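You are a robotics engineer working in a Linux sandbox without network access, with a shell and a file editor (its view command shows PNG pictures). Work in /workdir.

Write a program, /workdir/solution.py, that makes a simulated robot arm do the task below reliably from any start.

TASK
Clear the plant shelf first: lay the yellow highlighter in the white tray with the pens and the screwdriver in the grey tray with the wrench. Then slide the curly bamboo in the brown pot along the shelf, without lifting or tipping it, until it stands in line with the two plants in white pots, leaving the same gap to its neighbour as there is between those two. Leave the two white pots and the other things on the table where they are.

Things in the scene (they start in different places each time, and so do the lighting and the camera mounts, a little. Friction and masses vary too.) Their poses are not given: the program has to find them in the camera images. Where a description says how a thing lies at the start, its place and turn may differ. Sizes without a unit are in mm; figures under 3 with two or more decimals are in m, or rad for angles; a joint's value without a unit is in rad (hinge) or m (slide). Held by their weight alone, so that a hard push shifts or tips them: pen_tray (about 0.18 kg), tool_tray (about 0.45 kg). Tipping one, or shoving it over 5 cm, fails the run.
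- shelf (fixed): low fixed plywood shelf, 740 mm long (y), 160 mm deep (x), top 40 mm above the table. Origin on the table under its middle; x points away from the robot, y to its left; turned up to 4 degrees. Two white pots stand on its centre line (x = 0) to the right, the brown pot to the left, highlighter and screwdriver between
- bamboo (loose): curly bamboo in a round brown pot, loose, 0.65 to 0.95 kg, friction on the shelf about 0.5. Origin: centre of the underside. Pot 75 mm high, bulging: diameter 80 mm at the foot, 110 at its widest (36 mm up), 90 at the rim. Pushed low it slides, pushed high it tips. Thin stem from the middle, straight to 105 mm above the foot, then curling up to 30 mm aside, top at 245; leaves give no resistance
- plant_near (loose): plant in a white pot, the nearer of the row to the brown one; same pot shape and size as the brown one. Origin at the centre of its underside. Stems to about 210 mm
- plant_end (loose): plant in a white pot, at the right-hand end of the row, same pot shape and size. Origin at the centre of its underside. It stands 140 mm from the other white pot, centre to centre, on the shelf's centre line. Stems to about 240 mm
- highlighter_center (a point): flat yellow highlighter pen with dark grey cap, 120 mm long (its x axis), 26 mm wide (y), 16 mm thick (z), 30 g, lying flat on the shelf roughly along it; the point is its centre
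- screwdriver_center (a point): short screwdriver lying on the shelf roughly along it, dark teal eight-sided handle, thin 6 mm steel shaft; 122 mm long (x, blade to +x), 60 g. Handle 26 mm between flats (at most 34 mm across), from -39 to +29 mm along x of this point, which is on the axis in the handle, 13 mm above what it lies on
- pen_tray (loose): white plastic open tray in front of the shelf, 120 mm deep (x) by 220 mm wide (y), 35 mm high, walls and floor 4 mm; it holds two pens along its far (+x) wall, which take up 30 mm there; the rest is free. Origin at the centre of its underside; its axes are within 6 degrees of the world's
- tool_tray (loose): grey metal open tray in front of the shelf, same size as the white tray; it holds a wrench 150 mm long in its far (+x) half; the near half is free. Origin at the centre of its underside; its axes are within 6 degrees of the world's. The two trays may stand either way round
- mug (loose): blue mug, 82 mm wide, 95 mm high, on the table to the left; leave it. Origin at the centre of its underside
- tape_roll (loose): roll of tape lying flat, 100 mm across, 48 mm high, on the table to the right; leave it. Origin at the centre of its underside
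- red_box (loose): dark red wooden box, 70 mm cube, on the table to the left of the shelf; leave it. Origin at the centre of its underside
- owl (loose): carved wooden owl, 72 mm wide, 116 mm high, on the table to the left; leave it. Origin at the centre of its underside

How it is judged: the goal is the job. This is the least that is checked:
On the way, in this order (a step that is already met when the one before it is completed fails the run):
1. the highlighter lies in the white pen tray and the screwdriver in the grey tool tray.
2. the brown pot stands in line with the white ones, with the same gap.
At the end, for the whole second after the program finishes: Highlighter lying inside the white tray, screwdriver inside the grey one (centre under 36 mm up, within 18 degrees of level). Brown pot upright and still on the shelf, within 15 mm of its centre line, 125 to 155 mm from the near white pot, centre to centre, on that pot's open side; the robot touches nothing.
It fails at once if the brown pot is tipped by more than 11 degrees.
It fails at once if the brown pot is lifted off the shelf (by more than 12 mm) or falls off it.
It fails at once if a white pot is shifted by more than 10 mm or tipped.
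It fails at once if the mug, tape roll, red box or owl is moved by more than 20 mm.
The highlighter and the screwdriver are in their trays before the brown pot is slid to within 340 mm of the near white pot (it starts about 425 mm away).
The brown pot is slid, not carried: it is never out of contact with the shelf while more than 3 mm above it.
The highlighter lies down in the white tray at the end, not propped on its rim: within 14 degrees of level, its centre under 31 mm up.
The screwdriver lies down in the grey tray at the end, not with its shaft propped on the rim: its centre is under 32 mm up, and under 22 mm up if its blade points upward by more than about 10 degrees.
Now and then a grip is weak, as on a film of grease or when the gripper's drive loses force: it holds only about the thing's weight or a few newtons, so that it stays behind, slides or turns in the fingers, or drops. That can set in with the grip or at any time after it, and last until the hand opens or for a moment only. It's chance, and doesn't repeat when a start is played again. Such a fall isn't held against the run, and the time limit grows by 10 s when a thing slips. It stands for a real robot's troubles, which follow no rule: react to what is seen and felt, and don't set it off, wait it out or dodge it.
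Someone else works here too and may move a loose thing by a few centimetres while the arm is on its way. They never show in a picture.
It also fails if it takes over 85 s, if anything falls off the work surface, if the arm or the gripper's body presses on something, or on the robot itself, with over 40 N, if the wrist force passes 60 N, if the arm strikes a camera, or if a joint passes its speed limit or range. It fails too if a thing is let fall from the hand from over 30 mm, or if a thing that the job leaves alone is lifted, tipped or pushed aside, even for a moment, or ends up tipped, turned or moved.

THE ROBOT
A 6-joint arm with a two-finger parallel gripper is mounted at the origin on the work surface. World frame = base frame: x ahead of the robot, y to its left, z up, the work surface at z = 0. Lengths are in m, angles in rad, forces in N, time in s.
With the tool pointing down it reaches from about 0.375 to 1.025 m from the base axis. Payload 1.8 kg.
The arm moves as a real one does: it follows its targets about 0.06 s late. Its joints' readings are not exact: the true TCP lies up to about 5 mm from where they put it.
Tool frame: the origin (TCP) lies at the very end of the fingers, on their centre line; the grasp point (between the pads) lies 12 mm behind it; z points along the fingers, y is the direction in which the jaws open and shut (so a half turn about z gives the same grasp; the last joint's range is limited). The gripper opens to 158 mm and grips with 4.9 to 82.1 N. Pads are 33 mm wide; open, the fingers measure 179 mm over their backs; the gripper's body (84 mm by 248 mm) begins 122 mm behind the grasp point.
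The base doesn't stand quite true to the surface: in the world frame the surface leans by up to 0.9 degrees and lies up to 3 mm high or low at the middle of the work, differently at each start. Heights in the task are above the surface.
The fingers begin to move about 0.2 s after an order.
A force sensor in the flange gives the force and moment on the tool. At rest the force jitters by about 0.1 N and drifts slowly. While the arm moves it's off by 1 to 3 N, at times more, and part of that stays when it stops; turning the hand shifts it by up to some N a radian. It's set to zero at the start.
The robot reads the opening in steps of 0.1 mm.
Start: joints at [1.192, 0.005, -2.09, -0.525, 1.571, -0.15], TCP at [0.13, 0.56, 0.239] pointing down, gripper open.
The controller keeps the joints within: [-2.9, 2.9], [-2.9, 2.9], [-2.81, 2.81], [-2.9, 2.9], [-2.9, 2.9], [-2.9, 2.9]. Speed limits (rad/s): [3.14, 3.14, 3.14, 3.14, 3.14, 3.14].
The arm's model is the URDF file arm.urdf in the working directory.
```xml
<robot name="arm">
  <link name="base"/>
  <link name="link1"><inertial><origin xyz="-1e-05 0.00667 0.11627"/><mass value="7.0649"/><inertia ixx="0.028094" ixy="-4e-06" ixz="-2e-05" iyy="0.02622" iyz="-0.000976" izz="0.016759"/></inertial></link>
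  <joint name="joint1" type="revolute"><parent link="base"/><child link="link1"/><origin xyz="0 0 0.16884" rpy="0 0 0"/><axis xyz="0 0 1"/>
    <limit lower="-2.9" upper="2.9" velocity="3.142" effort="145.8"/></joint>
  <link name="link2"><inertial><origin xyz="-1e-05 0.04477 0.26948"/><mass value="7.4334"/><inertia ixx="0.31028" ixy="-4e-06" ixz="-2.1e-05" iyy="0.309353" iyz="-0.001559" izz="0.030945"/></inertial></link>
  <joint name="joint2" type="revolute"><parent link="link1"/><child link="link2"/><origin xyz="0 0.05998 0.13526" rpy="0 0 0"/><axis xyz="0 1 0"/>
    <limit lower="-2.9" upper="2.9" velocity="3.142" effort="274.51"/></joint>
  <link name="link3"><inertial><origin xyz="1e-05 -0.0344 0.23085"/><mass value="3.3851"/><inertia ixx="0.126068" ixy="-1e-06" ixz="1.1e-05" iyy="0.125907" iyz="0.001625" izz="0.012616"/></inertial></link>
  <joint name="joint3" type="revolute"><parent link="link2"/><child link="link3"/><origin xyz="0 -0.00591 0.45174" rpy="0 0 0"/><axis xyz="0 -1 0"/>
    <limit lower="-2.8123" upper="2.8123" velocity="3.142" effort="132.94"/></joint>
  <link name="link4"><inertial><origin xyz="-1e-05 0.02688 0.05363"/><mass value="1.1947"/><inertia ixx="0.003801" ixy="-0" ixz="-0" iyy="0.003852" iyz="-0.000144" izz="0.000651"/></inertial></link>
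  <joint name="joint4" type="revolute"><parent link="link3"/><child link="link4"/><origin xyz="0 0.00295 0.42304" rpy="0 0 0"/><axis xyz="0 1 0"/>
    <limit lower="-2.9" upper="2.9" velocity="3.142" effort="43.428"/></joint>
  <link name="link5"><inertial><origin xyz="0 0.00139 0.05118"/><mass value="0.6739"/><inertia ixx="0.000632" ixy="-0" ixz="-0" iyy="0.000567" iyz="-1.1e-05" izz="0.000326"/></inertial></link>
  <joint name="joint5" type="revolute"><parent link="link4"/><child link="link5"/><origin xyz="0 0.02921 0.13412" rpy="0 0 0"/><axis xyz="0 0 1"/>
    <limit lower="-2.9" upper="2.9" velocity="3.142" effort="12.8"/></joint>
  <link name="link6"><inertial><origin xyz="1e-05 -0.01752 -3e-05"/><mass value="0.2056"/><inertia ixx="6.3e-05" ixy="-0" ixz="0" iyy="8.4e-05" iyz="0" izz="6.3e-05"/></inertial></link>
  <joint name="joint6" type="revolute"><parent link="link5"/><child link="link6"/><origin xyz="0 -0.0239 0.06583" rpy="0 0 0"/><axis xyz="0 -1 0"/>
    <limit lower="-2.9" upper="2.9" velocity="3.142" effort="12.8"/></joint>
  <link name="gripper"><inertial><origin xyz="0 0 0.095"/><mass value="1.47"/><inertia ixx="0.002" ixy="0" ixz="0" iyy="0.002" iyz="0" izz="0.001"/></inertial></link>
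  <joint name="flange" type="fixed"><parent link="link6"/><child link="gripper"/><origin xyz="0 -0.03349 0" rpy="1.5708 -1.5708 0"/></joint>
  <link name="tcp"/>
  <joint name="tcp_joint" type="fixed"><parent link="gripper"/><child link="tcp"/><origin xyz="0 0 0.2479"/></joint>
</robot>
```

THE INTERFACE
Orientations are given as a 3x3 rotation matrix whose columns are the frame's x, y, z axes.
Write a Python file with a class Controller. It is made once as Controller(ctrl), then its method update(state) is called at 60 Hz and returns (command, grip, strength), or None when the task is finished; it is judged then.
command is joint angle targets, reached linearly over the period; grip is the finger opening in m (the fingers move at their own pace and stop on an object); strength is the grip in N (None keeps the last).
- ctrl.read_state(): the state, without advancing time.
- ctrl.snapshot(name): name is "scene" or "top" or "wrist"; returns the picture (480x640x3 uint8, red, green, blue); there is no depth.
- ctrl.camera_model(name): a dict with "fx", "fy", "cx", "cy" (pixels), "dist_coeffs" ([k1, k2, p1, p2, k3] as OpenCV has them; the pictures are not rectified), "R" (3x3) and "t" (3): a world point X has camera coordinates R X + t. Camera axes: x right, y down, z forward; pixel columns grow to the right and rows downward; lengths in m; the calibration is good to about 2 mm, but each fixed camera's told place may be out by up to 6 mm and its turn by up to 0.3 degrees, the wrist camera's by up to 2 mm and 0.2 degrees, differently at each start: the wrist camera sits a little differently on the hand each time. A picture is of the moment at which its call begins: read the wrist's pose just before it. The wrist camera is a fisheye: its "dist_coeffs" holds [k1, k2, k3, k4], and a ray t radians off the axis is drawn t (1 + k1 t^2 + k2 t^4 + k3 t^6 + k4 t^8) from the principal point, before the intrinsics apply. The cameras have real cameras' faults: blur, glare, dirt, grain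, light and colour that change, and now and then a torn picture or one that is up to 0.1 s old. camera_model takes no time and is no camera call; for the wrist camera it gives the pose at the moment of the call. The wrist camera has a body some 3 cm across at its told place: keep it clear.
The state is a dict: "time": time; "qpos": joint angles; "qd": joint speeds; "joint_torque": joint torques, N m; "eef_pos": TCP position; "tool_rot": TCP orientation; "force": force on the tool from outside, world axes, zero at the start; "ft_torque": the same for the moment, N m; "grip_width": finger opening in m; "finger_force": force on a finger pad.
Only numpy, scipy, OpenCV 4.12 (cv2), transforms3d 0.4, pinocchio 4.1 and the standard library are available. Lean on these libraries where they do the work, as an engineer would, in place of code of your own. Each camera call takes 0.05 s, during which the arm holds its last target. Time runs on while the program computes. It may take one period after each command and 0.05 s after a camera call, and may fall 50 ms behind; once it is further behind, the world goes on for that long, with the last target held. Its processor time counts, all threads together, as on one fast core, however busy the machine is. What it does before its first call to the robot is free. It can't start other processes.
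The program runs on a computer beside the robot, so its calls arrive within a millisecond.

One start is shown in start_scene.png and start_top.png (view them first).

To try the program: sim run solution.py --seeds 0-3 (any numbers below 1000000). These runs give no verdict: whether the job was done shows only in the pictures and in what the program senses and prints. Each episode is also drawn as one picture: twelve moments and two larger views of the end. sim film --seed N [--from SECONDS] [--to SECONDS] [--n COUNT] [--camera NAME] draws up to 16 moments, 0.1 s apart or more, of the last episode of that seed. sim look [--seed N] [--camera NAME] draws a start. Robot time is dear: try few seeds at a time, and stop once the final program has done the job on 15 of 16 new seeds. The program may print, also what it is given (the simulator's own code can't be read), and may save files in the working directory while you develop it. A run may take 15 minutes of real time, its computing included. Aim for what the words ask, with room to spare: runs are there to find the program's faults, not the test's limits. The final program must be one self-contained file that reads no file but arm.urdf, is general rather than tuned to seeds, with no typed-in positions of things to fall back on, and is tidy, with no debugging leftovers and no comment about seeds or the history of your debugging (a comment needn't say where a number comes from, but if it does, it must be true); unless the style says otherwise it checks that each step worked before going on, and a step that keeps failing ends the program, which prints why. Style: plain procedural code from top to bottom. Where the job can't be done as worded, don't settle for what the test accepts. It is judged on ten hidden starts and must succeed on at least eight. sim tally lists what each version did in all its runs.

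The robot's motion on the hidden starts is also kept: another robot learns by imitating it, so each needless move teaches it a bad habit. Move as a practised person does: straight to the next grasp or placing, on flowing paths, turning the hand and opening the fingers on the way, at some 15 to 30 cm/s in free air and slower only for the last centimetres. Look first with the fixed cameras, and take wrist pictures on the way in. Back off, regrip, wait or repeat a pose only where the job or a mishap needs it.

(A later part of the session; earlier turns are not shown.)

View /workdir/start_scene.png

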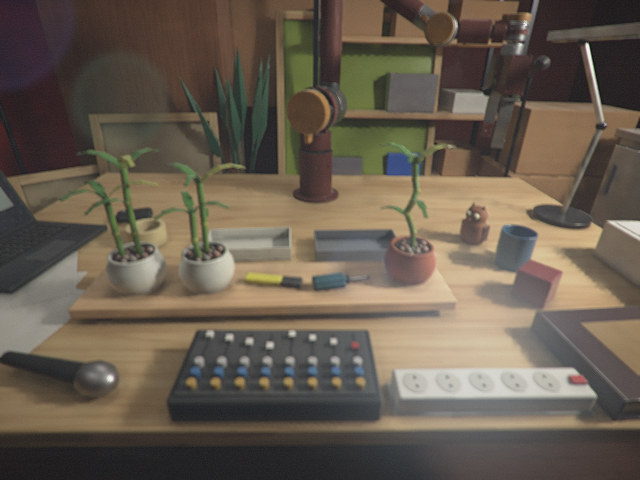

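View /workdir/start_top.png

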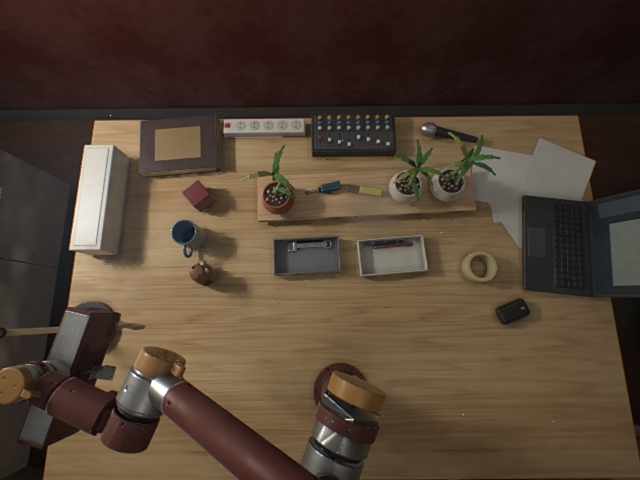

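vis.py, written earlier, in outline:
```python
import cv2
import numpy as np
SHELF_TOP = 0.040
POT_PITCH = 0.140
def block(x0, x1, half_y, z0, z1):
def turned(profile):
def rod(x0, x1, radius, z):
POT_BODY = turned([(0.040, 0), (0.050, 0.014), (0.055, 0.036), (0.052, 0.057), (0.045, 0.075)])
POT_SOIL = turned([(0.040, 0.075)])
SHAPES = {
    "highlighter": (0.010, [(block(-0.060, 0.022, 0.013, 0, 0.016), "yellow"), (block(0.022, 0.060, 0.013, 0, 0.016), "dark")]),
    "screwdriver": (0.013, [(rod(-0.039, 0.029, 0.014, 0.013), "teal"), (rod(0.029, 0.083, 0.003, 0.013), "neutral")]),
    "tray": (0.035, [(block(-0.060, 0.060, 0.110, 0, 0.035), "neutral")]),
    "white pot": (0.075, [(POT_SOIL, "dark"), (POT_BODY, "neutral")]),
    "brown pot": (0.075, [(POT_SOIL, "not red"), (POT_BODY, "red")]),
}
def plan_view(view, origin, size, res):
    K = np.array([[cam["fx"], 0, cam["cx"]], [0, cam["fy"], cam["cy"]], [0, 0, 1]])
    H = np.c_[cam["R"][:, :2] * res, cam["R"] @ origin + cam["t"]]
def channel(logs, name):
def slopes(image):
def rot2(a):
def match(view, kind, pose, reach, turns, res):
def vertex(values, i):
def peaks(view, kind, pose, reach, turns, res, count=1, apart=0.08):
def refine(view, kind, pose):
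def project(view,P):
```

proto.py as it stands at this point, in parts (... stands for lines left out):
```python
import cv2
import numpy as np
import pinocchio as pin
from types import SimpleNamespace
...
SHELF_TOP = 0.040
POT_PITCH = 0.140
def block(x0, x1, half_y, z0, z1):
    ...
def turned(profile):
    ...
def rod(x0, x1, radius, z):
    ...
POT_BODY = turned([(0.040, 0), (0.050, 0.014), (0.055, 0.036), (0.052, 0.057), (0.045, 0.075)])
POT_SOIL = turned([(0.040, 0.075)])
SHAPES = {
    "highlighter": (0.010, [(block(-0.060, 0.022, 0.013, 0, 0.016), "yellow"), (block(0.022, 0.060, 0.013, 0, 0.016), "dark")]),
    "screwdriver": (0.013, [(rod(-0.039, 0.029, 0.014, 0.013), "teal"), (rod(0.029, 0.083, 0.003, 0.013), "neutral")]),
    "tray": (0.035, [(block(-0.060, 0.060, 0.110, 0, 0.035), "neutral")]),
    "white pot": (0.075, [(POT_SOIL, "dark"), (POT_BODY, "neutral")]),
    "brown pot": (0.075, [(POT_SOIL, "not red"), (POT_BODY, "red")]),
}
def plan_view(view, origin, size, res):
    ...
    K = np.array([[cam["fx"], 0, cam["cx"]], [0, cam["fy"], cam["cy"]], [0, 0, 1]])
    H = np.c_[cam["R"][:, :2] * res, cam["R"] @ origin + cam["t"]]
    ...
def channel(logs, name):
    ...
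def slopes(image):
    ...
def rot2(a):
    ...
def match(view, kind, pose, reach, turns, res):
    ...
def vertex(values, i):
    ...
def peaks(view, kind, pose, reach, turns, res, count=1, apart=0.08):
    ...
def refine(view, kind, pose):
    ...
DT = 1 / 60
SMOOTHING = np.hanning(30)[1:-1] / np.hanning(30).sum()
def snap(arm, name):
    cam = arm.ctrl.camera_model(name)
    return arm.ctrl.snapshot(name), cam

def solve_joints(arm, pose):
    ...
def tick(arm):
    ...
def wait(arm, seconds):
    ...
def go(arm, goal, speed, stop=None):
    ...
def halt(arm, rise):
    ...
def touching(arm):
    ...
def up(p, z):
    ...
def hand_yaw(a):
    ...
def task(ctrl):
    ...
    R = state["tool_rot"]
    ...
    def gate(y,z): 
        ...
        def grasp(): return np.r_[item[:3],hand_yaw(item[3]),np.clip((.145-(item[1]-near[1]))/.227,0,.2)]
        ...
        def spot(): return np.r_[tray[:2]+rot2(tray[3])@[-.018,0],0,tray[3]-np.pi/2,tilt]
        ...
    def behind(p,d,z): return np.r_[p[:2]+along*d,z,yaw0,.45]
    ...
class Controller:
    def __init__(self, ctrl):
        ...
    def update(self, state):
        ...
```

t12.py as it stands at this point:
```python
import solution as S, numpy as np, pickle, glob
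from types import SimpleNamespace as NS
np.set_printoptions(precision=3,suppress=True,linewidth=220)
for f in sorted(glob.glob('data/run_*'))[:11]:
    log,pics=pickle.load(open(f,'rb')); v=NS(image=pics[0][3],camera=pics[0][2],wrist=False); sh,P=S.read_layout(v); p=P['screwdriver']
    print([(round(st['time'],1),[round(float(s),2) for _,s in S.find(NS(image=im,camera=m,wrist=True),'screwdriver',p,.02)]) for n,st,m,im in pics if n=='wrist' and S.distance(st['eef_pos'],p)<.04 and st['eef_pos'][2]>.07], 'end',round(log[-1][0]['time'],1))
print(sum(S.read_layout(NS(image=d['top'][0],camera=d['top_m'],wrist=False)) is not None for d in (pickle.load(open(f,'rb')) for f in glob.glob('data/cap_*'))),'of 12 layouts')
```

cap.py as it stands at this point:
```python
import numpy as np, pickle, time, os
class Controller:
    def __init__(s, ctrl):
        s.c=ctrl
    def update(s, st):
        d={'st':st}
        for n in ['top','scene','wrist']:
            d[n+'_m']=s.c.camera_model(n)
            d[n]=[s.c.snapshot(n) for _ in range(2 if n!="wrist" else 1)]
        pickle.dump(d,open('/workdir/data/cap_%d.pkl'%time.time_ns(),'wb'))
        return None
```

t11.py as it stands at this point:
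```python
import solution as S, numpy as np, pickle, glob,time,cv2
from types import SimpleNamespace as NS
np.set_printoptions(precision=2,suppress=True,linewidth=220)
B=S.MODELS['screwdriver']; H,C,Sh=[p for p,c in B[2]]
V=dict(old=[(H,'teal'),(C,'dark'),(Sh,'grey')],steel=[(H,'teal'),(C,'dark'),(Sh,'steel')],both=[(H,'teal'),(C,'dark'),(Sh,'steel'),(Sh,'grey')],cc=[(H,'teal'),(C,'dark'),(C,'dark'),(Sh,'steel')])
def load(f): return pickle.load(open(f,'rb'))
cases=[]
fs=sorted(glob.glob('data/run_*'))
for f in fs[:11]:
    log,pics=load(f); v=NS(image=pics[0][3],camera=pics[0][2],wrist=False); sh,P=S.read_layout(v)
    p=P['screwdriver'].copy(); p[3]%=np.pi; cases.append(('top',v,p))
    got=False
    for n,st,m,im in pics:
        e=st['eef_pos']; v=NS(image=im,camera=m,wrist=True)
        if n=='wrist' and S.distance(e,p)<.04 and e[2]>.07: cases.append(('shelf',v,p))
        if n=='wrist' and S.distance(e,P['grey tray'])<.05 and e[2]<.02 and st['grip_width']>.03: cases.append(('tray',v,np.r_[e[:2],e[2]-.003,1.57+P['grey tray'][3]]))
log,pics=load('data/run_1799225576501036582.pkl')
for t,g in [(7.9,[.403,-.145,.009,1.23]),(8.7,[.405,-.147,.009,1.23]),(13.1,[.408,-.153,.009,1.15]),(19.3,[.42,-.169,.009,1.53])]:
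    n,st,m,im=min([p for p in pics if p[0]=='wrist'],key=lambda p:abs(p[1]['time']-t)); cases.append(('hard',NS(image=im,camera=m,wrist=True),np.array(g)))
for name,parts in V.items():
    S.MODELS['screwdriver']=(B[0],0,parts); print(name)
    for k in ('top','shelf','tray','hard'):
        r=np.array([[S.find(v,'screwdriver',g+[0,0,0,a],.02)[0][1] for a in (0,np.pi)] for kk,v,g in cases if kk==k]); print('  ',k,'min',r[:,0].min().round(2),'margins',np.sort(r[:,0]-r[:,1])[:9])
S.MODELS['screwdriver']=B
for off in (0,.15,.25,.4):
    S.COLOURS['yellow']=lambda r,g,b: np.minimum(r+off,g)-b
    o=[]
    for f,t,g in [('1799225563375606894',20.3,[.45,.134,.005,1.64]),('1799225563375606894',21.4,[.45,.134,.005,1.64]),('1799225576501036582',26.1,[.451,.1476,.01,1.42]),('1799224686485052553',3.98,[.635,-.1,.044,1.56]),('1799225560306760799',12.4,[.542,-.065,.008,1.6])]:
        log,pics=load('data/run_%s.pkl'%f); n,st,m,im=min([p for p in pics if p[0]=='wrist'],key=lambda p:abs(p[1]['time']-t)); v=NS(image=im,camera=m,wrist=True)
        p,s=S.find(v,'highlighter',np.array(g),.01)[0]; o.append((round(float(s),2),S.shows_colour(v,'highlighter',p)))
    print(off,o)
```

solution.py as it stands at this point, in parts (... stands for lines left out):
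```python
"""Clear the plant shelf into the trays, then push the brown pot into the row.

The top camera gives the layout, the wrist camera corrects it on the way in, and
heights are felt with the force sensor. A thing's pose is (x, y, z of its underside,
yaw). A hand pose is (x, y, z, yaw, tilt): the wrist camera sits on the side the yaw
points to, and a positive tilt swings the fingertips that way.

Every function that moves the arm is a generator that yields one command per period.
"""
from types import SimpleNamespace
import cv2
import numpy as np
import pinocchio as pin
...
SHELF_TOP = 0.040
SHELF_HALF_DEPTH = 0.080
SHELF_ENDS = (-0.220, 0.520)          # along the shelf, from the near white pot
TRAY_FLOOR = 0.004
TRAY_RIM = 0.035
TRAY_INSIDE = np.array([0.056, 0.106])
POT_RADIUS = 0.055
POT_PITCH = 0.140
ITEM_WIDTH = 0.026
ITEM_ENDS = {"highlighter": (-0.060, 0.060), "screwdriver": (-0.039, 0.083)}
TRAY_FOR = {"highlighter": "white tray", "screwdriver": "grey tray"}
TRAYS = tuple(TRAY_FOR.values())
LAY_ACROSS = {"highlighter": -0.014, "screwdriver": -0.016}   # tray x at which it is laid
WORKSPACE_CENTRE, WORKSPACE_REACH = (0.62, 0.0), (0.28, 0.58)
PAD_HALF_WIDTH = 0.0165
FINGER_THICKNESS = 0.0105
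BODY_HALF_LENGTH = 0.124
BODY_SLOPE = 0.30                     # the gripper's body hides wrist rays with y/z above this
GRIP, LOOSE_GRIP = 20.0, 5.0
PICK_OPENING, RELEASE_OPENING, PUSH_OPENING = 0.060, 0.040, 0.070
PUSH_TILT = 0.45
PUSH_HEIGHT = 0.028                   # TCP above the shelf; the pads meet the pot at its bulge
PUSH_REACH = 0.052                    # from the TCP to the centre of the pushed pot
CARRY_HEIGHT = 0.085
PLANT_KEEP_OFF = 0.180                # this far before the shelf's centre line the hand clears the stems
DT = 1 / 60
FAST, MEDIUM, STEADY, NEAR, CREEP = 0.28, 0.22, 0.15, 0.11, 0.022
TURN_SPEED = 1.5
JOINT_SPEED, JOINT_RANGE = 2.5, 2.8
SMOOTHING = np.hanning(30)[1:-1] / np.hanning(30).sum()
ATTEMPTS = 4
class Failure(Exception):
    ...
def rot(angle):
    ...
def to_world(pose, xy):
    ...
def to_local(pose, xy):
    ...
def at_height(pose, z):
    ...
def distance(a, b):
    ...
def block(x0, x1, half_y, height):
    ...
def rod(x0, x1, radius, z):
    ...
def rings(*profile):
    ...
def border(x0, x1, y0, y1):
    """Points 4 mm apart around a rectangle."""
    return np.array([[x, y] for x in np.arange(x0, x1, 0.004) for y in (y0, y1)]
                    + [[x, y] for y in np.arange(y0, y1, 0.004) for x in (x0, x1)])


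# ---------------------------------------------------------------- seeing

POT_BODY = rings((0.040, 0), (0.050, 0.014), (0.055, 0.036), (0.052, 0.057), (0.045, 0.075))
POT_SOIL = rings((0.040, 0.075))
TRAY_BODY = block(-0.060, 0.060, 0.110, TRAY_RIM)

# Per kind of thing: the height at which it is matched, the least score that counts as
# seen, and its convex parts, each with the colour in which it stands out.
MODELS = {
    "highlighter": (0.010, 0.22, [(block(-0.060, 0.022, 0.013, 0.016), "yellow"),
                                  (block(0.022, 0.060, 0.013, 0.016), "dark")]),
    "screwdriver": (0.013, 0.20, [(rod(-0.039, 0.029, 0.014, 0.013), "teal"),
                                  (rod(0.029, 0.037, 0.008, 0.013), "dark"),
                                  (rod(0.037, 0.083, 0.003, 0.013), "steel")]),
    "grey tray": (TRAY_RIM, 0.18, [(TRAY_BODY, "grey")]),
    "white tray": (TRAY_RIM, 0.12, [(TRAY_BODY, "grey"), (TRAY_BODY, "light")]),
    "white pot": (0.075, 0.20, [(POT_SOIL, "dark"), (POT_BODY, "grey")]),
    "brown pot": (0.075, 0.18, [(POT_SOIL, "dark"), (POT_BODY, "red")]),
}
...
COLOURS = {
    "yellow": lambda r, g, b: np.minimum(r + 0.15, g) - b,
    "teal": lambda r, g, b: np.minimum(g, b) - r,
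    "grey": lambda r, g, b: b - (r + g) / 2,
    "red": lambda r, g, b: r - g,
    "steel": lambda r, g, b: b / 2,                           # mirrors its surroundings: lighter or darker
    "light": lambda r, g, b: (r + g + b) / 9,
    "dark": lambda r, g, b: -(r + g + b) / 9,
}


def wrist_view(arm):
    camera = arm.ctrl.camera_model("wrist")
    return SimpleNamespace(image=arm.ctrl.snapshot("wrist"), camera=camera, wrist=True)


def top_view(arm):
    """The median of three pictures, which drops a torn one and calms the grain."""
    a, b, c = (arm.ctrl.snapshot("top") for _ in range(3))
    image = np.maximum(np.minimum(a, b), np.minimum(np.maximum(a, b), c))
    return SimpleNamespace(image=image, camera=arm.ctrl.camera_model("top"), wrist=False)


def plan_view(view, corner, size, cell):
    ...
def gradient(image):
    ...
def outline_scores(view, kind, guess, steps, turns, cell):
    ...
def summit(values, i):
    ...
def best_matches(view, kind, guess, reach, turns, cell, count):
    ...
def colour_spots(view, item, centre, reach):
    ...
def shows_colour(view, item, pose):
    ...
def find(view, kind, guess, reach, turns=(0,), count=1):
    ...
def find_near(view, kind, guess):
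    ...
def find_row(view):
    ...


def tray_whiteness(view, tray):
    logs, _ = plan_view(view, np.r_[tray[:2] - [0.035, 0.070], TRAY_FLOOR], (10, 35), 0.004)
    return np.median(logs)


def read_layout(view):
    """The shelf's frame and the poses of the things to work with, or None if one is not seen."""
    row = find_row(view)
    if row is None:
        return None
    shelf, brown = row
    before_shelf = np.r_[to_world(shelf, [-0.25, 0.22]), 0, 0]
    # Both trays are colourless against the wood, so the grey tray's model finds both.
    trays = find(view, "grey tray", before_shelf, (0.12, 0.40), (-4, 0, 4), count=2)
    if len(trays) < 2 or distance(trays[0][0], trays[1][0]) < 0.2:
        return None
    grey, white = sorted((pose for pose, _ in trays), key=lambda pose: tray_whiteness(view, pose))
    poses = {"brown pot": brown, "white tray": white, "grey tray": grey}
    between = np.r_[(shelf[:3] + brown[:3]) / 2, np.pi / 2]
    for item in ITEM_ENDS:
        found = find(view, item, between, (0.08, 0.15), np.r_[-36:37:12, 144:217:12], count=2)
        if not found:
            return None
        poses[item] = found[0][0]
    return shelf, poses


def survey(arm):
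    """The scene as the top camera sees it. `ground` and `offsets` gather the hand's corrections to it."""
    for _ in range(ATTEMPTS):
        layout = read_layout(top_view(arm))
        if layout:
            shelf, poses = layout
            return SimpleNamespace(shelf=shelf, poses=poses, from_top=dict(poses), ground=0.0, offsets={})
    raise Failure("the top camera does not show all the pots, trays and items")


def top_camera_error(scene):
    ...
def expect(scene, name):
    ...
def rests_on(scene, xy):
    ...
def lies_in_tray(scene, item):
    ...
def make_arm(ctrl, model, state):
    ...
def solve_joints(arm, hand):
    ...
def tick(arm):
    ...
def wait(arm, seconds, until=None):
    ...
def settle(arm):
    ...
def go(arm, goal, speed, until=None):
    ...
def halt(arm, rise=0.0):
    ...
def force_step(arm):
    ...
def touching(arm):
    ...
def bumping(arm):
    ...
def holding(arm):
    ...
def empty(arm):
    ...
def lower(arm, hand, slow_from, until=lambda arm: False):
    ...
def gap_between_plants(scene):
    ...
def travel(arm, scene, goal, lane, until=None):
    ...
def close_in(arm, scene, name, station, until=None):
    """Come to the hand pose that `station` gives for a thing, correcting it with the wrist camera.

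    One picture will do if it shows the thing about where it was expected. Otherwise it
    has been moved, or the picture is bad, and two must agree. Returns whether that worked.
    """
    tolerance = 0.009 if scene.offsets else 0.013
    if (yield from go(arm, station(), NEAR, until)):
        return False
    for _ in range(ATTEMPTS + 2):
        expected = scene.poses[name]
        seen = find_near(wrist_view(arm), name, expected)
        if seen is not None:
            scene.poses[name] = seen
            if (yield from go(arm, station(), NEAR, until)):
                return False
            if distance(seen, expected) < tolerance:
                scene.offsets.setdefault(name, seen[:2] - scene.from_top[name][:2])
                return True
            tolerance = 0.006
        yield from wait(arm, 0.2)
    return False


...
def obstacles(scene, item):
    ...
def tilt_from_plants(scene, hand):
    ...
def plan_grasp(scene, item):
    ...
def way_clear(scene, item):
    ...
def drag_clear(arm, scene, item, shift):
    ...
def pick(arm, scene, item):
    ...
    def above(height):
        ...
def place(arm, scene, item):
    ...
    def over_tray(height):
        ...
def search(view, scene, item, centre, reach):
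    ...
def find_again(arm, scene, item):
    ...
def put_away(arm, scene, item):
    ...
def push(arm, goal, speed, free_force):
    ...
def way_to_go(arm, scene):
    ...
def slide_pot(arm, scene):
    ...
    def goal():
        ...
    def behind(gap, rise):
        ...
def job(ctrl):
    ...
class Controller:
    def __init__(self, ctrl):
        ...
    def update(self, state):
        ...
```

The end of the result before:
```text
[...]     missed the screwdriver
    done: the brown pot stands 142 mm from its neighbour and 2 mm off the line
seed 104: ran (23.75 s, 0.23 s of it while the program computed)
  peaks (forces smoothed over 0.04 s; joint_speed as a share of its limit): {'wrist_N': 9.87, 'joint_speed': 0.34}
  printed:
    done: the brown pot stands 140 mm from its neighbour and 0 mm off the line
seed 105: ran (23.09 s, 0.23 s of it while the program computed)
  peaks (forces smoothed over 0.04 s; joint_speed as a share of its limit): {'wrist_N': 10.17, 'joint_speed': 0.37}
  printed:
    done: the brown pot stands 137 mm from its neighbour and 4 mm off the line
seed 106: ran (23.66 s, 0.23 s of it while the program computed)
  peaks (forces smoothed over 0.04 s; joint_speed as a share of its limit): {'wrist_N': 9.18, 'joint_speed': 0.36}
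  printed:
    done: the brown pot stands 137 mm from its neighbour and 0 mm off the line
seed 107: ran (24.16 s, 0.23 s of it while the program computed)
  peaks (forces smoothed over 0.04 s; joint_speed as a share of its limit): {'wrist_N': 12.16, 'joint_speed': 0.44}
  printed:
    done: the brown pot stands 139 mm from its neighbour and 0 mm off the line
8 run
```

```bash
cd /workdir; cat solution.py rec_tail.py > rec.py; sim run rec.py --seeds 102-103 | grep -v -e drawn
```

```text
seed 102: ran (26.11 s, 0.44 s of it while the program computed)
  peaks (forces smoothed over 0.04 s; joint_speed as a share of its limit): {'wrist_N': 10.11, 'joint_speed': 0.38}
  printed:
      3.81 W screwdriver [ 0.5977 -0.0203  0.04    1.2851] 0.36478102 [-0.003  -0.0041]
      5.03 halt z 0.0415 [-6.9  1.1 11.6]
      8.03 W grey tray [ 0.3584 -0.2631  0.0007  0.0907] 0.34755927 [ 0.0006 -0.001 ]
      9.31 halt z 0.0043 [-1.7  2.7  6.5]
      9.57 W screwdriver NONE 
    the screwdriver is not seen lying in its tray
      10.61 W screwdriver NONE 
      10.61 W screwdriver [ 0.3436 -0.2712  0.0047  1.6749] 0.36080244 [ 0.0005 -0.0061]
      10.61 W screwdriver NONE 
      13.31 W highlighter [0.6047 0.1248 0.0407 1.6753] 0.30447546 [-0.      0.0032]
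      14.29 halt z 0.0423 [-8.3 -0.6 14.5]
      16.49 W white tray [0.3905 0.2064 0.0023 0.0087] 0.2865227 [-0.0011  0.002 ]
      17.68 halt z 0.0079 [-3.4 -1.8  9.6]
      17.94 W highlighter [0.3772 0.2043 0.0063 1.5761] 0.45509464 [ 0.0007 -0.002 ]
      20.24 W brown pot [0.5927 0.2703 0.0423 0.    ] 0.28263718 [-0.0001 -0.0013]
      23.62 T brown pot [ 0.5773 -0.017   0.04    0.    ] 0.37231103 [-0.0006 -0.0034]
    done: the brown pot stands 137 mm from its neighbour and 1 mm off the line
    REC data/run_1799226463353678258.pkl
seed 103: ran (29.02 s, 0.42 s of it while the program computed)
  peaks (forces smoothed over 0.04 s; joint_speed as a share of its limit): {'wrist_N': 10.32, 'joint_speed': 0.35}
  printed:
      3.14 W screwdriver [0.4988 0.1129 0.04   1.7379] 0.24371885 [-0.034  -0.0252]
      3.77 W screwdriver NONE 
      4.03 W screwdriver [0.5413 0.0975 0.04   1.5982] 0.25679952 [ 0.0425 -0.0154]
      4.76 W screwdriver [0.5745 0.0811 0.04   1.4457] 0.20656091 [ 0.0332 -0.0164]
      5.33 W screwdriver [0.6287 0.024  0.04   4.7388] 0.22719876 [ 0.0543 -0.057 ]
      6.31 W screwdriver [ 0.6338 -0.0405  0.04    8.0994] 0.46570653 [ 0.005  -0.0645]
    missed the screwdriver
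      7.79 W screwdriver [ 0.6334 -0.0391  0.04    8.1275] 0.38218108 [-0.0029  0.0169]
      7.79 W screwdriver [ 0.7134 -0.2102  0.004   7.8292] 0.20601249 [-0.001  -0.0252]
      7.79 W screwdriver NONE 
      8.44 W screwdriver [ 0.633  -0.0399  0.04    8.1088] 0.37146714 [-0.0004 -0.0008]
      9.57 halt z 0.0426 [-3.1  0.6  5. ]
      12.14 W grey tray [ 0.4136 -0.2192  0.0017 -0.0129] 0.4459231 [ 0.0002 -0.0109]
      12.49 W grey tray [ 0.4136 -0.2191  0.0017 -0.0153] 0.4354273 [0.0001 0.0001]
      13.49 halt z 0.0118 [-1.8  2.2  5.6]
      13.76 W screwdriver [ 0.3964 -0.225   0.0057  7.8594] 0.3478987 [-0.0011  0.0004]
      16.12 W highlighter [0.6033 0.1024 0.0417 1.4545] 0.47277752 [0.0016 0.0043]
      17.18 halt z 0.0418 [-10.4  -1.1  18.1]
      19.32 W white tray [0.4041 0.1551 0.0018 0.0206] 0.34811684 [0.0001 0.0026]
      20.59 halt z 0.0053 [-3.8 -0.2  8.4]
      20.86 W highlighter [0.3893 0.1545 0.0058 1.5802] 0.47186494 [-0.0008 -0.0002]
      23.16 W brown pot [0.6101 0.2337 0.0418 0.    ] 0.4875846 [-0.0001  0.0014]
      26.54 T brown pot [ 0.6096 -0.0416  0.04    0.    ] 0.41789308 [-0.0022  0.0014]
    done: the brown pot stands 141 mm from its neighbour and 2 mm off the line
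    REC data/run_1799226466022423827.pkl
2 run
```

```bash
cd /workdir; cat > t13.py <<'E'
import solution as S, numpy as np, pickle, cv2
from types import SimpleNamespace as NS
np.set_printoptions(precision=3,suppress=True,linewidth=220)
T=[]
for f,t in [('1799226466022423827',6.3),('1799226463353678258',9.57)]:
    log,pics=pickle.load(open('data/run_%s.pkl'%f,'rb'))
    im=np.median([p[3] for p in pics[:3]],0).astype('u1'); v=NS(image=im,camera=pics[0][2],wrist=False); sh,P=S.read_layout(v); print(sh,P)
    b=np.r_[(sh[:3]+P['brown pot'][:3])/2,np.pi/2]
    print([(p,s,S.shows_colour(v,'screwdriver',p)) for p,s in S.find(v,'screwdriver',b,(.08,.15),np.r_[-36:37:12,144:217:12],count=4)])
    n,st,m,w=min([p for p in pics if p[0]=='wrist'],key=lambda p:abs(p[1]['time']-t))
    T.append(np.hstack([cv2.resize(im[130:300,220:500,::-1],None,fx=3,fy=3,interpolation=cv2.INTER_CUBIC),cv2.resize(w[160:330,220:420,::-1],None,fx=3,fy=3,interpolation=cv2.INTER_CUBIC)]))
    if t>9:
        v=NS(image=w,camera=m,wrist=True); g=np.r_[.3436,-.2712,.005,1.675]
        print(S.best_matches(v,'screwdriver',g,.01,np.radians([-4,0,4]),.0015,1),S.best_matches(v,'screwdriver',g,.06,np.radians([-12,0,12,168,180,192]),.003,2))
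cv2.imwrite('pics/o.png',np.vstack(T))
E
python t13.py
```

View /workdir/pics/o.png

```text
[ 0.615 -0.183  0.04   0.025] {'brown pot': array([0.609, 0.239, 0.04 , 0.   ]), 'white tray': array([0.403, 0.161, 0.   , 0.027]), 'grey tray': array([ 0.413, -0.208,  0.   , -0.02 ]), 'highlighter': array([0.601, 0.109, 0.04 , 1.439]), 'screwdriver': array([0.533, 0.138, 0.04 , 1.716])}
[(array([0.533, 0.138, 0.04 , 1.716]), np.float32(0.23288067), False), (array([ 0.636, -0.033,  0.04 ,  1.877]), np.float32(0.22831398), False), (array([0.665, 0.156, 0.04 , 1.241]), np.float32(0.21408111), False), (array([0.573, 0.058, 0.04 , 1.314]), np.float32(0.20375626), False)]
[ 0.574 -0.154  0.04  -0.025] {'brown pot': array([0.596, 0.275, 0.04 , 0.   ]), 'white tray': array([0.394, 0.209, 0.   , 0.008]), 'grey tray': array([ 0.361, -0.258,  0.   ,  0.101]), 'highlighter': array([0.607, 0.126, 0.04 , 1.682]), 'screwdriver': array([ 0.601, -0.016,  0.04 ,  1.287])}
[(array([ 0.601, -0.016,  0.04 ,  1.287]), np.float32(0.3917977), True), (array([0.608, 0.196, 0.04 , 1.611]), np.float32(0.23950498), False)]
[(array([ 0.346, -0.274,  0.005,  1.605]), np.float32(0.19836612))] [(array([ 0.344, -0.269,  0.005,  1.64 ]), np.float32(0.19322003)), (array([ 0.404, -0.331,  0.005,  1.466]), np.float32(0.10697971))]
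```

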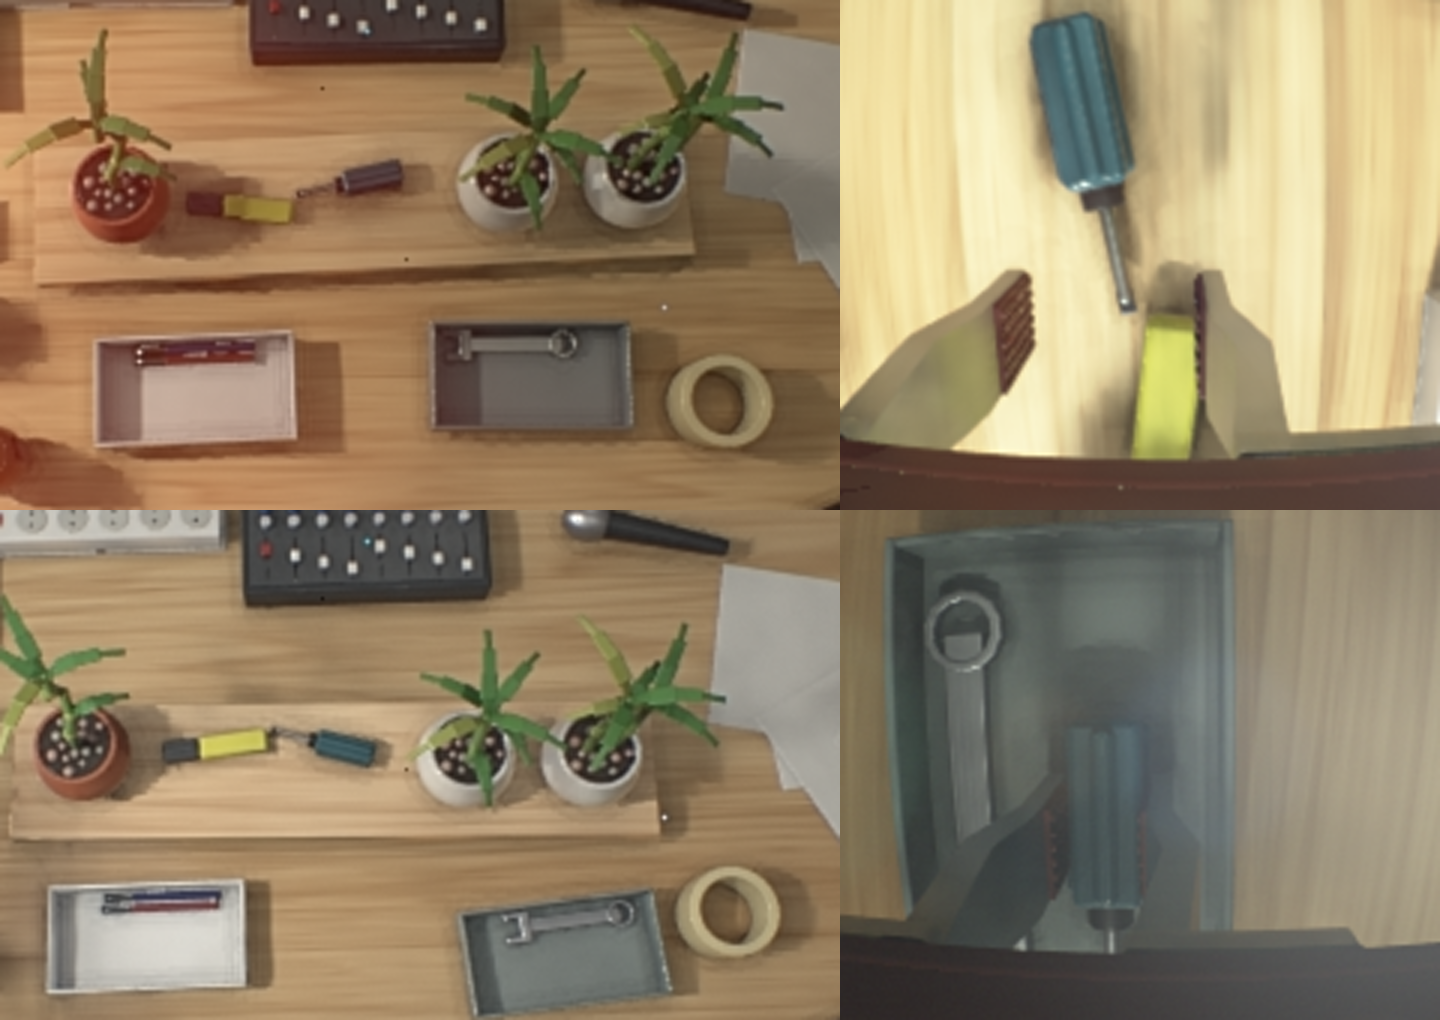

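```bash
cd /workdir; sed -i 's/range(2 if n!="wrist" else 1)/range(3 if n!="wrist" else 0)/' cap.py; sim run cap.py --seeds 200-239 | tail -1
python - <<'E'
s=open('solution.py').read()
def rep(a,b):
    global s
    assert s.count(a)==1,a
    s=s.replace(a,b)
def between(a,b,new):
    global s
    i=s.index(a); j=s.index(b,i); s=s[:i]+new+s[j:]
rep('''    "screwdriver": (0.013, 0.20, [(rod(-0.039, 0.029, 0.014, 0.013), "teal"),
''','''    "screwdriver": (0.013, 0.20, [(HANDLE, "teal"), (HANDLE, "dark"),
''')
rep('TRAY_BODY = ','HANDLE = rod(-0.039, 0.029, 0.014, 0.013)\nTRAY_BODY = ')
rep('def top_view(arm):','def fixed_view(arm, name):')
rep('arm.ctrl.snapshot("top") for','arm.ctrl.snapshot(name) for')
rep('arm.ctrl.camera_model("top")','arm.ctrl.camera_model(name)')
rep('read_layout(top_view(arm))','read_layout(fixed_view(arm, "top"), fixed_view(arm, "scene"))')
s=s.replace('top_view(arm)','fixed_view(arm, "top")')
rep('def read_layout(view):','''def find_on_shelf(top, front, item, middle):
    """The place between the pots at which the two fixed cameras together see the item best, or None."""
    options = []
    for first, second in ((top, front), (front, top)):
        for pose, score in find(first, item, middle, (0.06, 0.15), np.r_[-36:37:12, 144:217:12], count=2):
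            for other, other_score in find(second, item, pose, 0.025)[:1] or [(pose, 0.0)]:
                options.append((score + other_score, pose if first is top else other))
        if options and max(total for total, _ in options) > 0.65:
            break
    return max(options, key=lambda option: option[0])[1] if options else None


def read_layout(view, front):''')
between('    between = np.r_[(shelf','    return shelf, poses','''    for item in ITEM_ENDS:
        poses[item] = find_on_shelf(view, front, item, np.r_[(shelf[:3] + brown[:3]) / 2, np.pi / 2])
        if poses[item] is None:
            return None
''')
i=s.index('def read_layout('); j=s.index('def survey(')
s=s[:i]+s[i:j].replace('(view','(top')+s[j:]
rep('''    for _ in range(ATTEMPTS + 2):
        expected = scene.poses[name]
        seen = find_near(wrist_view(arm), name, expected)
''','''    first_guess = scene.poses[name]
    for _ in range(ATTEMPTS + 1):
        expected = scene.poses[name]
        seen = find_near(wrist_view(arm), name, first_guess)
''')
rep("the top camera does not show all","the fixed cameras do not show all")
rep("The top camera gives the layout, the wrist camera corrects","The fixed cameras give the layout, the wrist camera corrects")
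open('solution.py','w').write(s)
E
cat > t14.py <<'E'
import solution as S, numpy as np, pickle, glob, cv2, time
from types import SimpleNamespace as NS
from vis import project
np.set_printoptions(precision=2,suppress=True,linewidth=220)
D=[]
for f in sorted(glob.glob('data/cap_*')):
    d=pickle.load(open(f,'rb')); D.append([NS(image=np.median(d[n],0).astype('u1'),camera=d[n+'_m'],wrist=False) for n in ('top','scene')])
log,pics=pickle.load(open('data/run_1799226466022423827.pkl','rb'))
D.append([NS(image=np.median([p[3] for p in pics[:3]],0).astype('u1'),camera=pics[0][2],wrist=False),NS(image=pics[0][3]*0,camera=D[0][1].camera,wrist=False)])
T=[];R=[]
for i,(v,fr) in enumerate(D):
    t=time.process_time(); L=S.read_layout(v,fr); t=time.process_time()-t
    if L is None: print(i,'NONE'); continue
    sh,P=L
    sc=lambda w,k,p,r: ([float(s) for _,s in S.find(w,k,p,r)]+[0])[0]
    R.append([sc(v,k,P[k],.004) for k in S.ITEM_ENDS]+[sc(fr,k,P[k],.025) for k in S.ITEM_ENDS]+[sc(v,'brown pot',P['brown pot'],.004),sc(v,'white pot',sh*[1,1,1,0],.004),min(sc(v,'grey tray',P[k],.004) for k in S.TRAYS),S.tray_whiteness(v,P['white tray'])-S.tray_whiteness(v,P['grey tray']),t])
    if i>=12:
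        im=v.image[...,::-1].copy(); im=cv2.resize(im,None,fx=1.25,fy=1.25)
        for k,p in list(P.items())+[('white pot',sh)]:
            for pts,_ in S.MODELS[k][2][-1 if 'pot' in k else 0:]:
                uv=project((0,v.camera),np.c_[S.to_world(p,pts[:,:2]),pts[:,2]+p[2]])*1.25
                cv2.polylines(im,[cv2.convexHull(np.round(uv*16).astype('i4'))],True,{'white tray':(0,255,0),'highlighter':(0,0,255),'screwdriver':(255,255,0)}.get(k,(255,0,255)),1,cv2.LINE_AA,4)
        T.append(im[195:385,270:595])
print('hlT sdT hlS sdS brown white tray whiteness time'); print(np.sort(R,0)[:5]); print(np.median(R,0),np.max(R,0))
while len(T)%6: T.append(T[0]*0)
cv2.imwrite('pics/o.png',np.vstack([np.hstack(T[i:i+6]) for i in range(0,len(T),6)]))
log,pics=pickle.load(open('data/run_1799226463353678258.pkl','rb'))
n,st,m,w=min([p for p in pics if p[0]=='wrist'],key=lambda p:abs(p[1]['time']-9.57)); print('hazy',S.find(NS(image=w,camera=m,wrist=True),'screwdriver',np.r_[.3436,-.2712,.005,1.675],.06,(-12,0,12,168,180,192)))
log,pics=pickle.load(open('data/run_1799226466022423827.pkl','rb'))
print('garbage',[S.find(NS(image=w,camera=m,wrist=True),'screwdriver',np.r_[.533,.138,.04,1.7],.06,(-12,0,12,168,180,192)) for n,st,m,w in pics if n=='wrist' and st['time']<5])
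E
python t14.py
sed -i 's/S.read_layout(v)/S.read_layout(v,v)/; s/^V=dict.*/V=dict(now=B[2])/; s/^B=S.MODELS\[.screwdriver.\];.*/B=S.MODELS["screwdriver"]/; /^for off/,$d; s/and e\[2\]>.07: cases/and e[2]>.07 and st["time"]<15: cases/' t11.py; python t11.py
```

View /workdir/pics/o.png

```text
40 run
52 NONE
hlT sdT hlS sdS brown white tray whiteness time
[[0.4  0.21 0.26 0.   0.24 0.31 0.46 0.17 0.29]
 [0.42 0.31 0.26 0.24 0.25 0.31 0.47 0.19 0.29]
 [0.44 0.32 0.27 0.25 0.27 0.32 0.49 0.24 0.29]
 [0.45 0.34 0.29 0.25 0.28 0.34 0.5  0.26 0.29]
 [0.45 0.34 0.31 0.25 0.29 0.34 0.51 0.29 0.29]]
[0.52 0.39 0.38 0.33 0.39 0.4  0.57 0.41 0.32] [0.55 0.45 0.43 0.38 0.45 0.44 0.63 0.69 0.48]
hazy []
garbage [[], [], [], []]
now
   top min 0.31 margins [0.01 0.03 0.03 0.03 0.05 0.06 0.07 0.07 0.07]
   shelf min 0.23 margins [0.01 0.05 0.05 0.05 0.05 0.06 0.06 0.06 0.07]
   tray min 0.17 margins [-0.01  0.    0.    0.01  0.01  0.02  0.02  0.02  0.03]
   hard min 0.26 margins [0.03 0.03 0.06 0.07]
```

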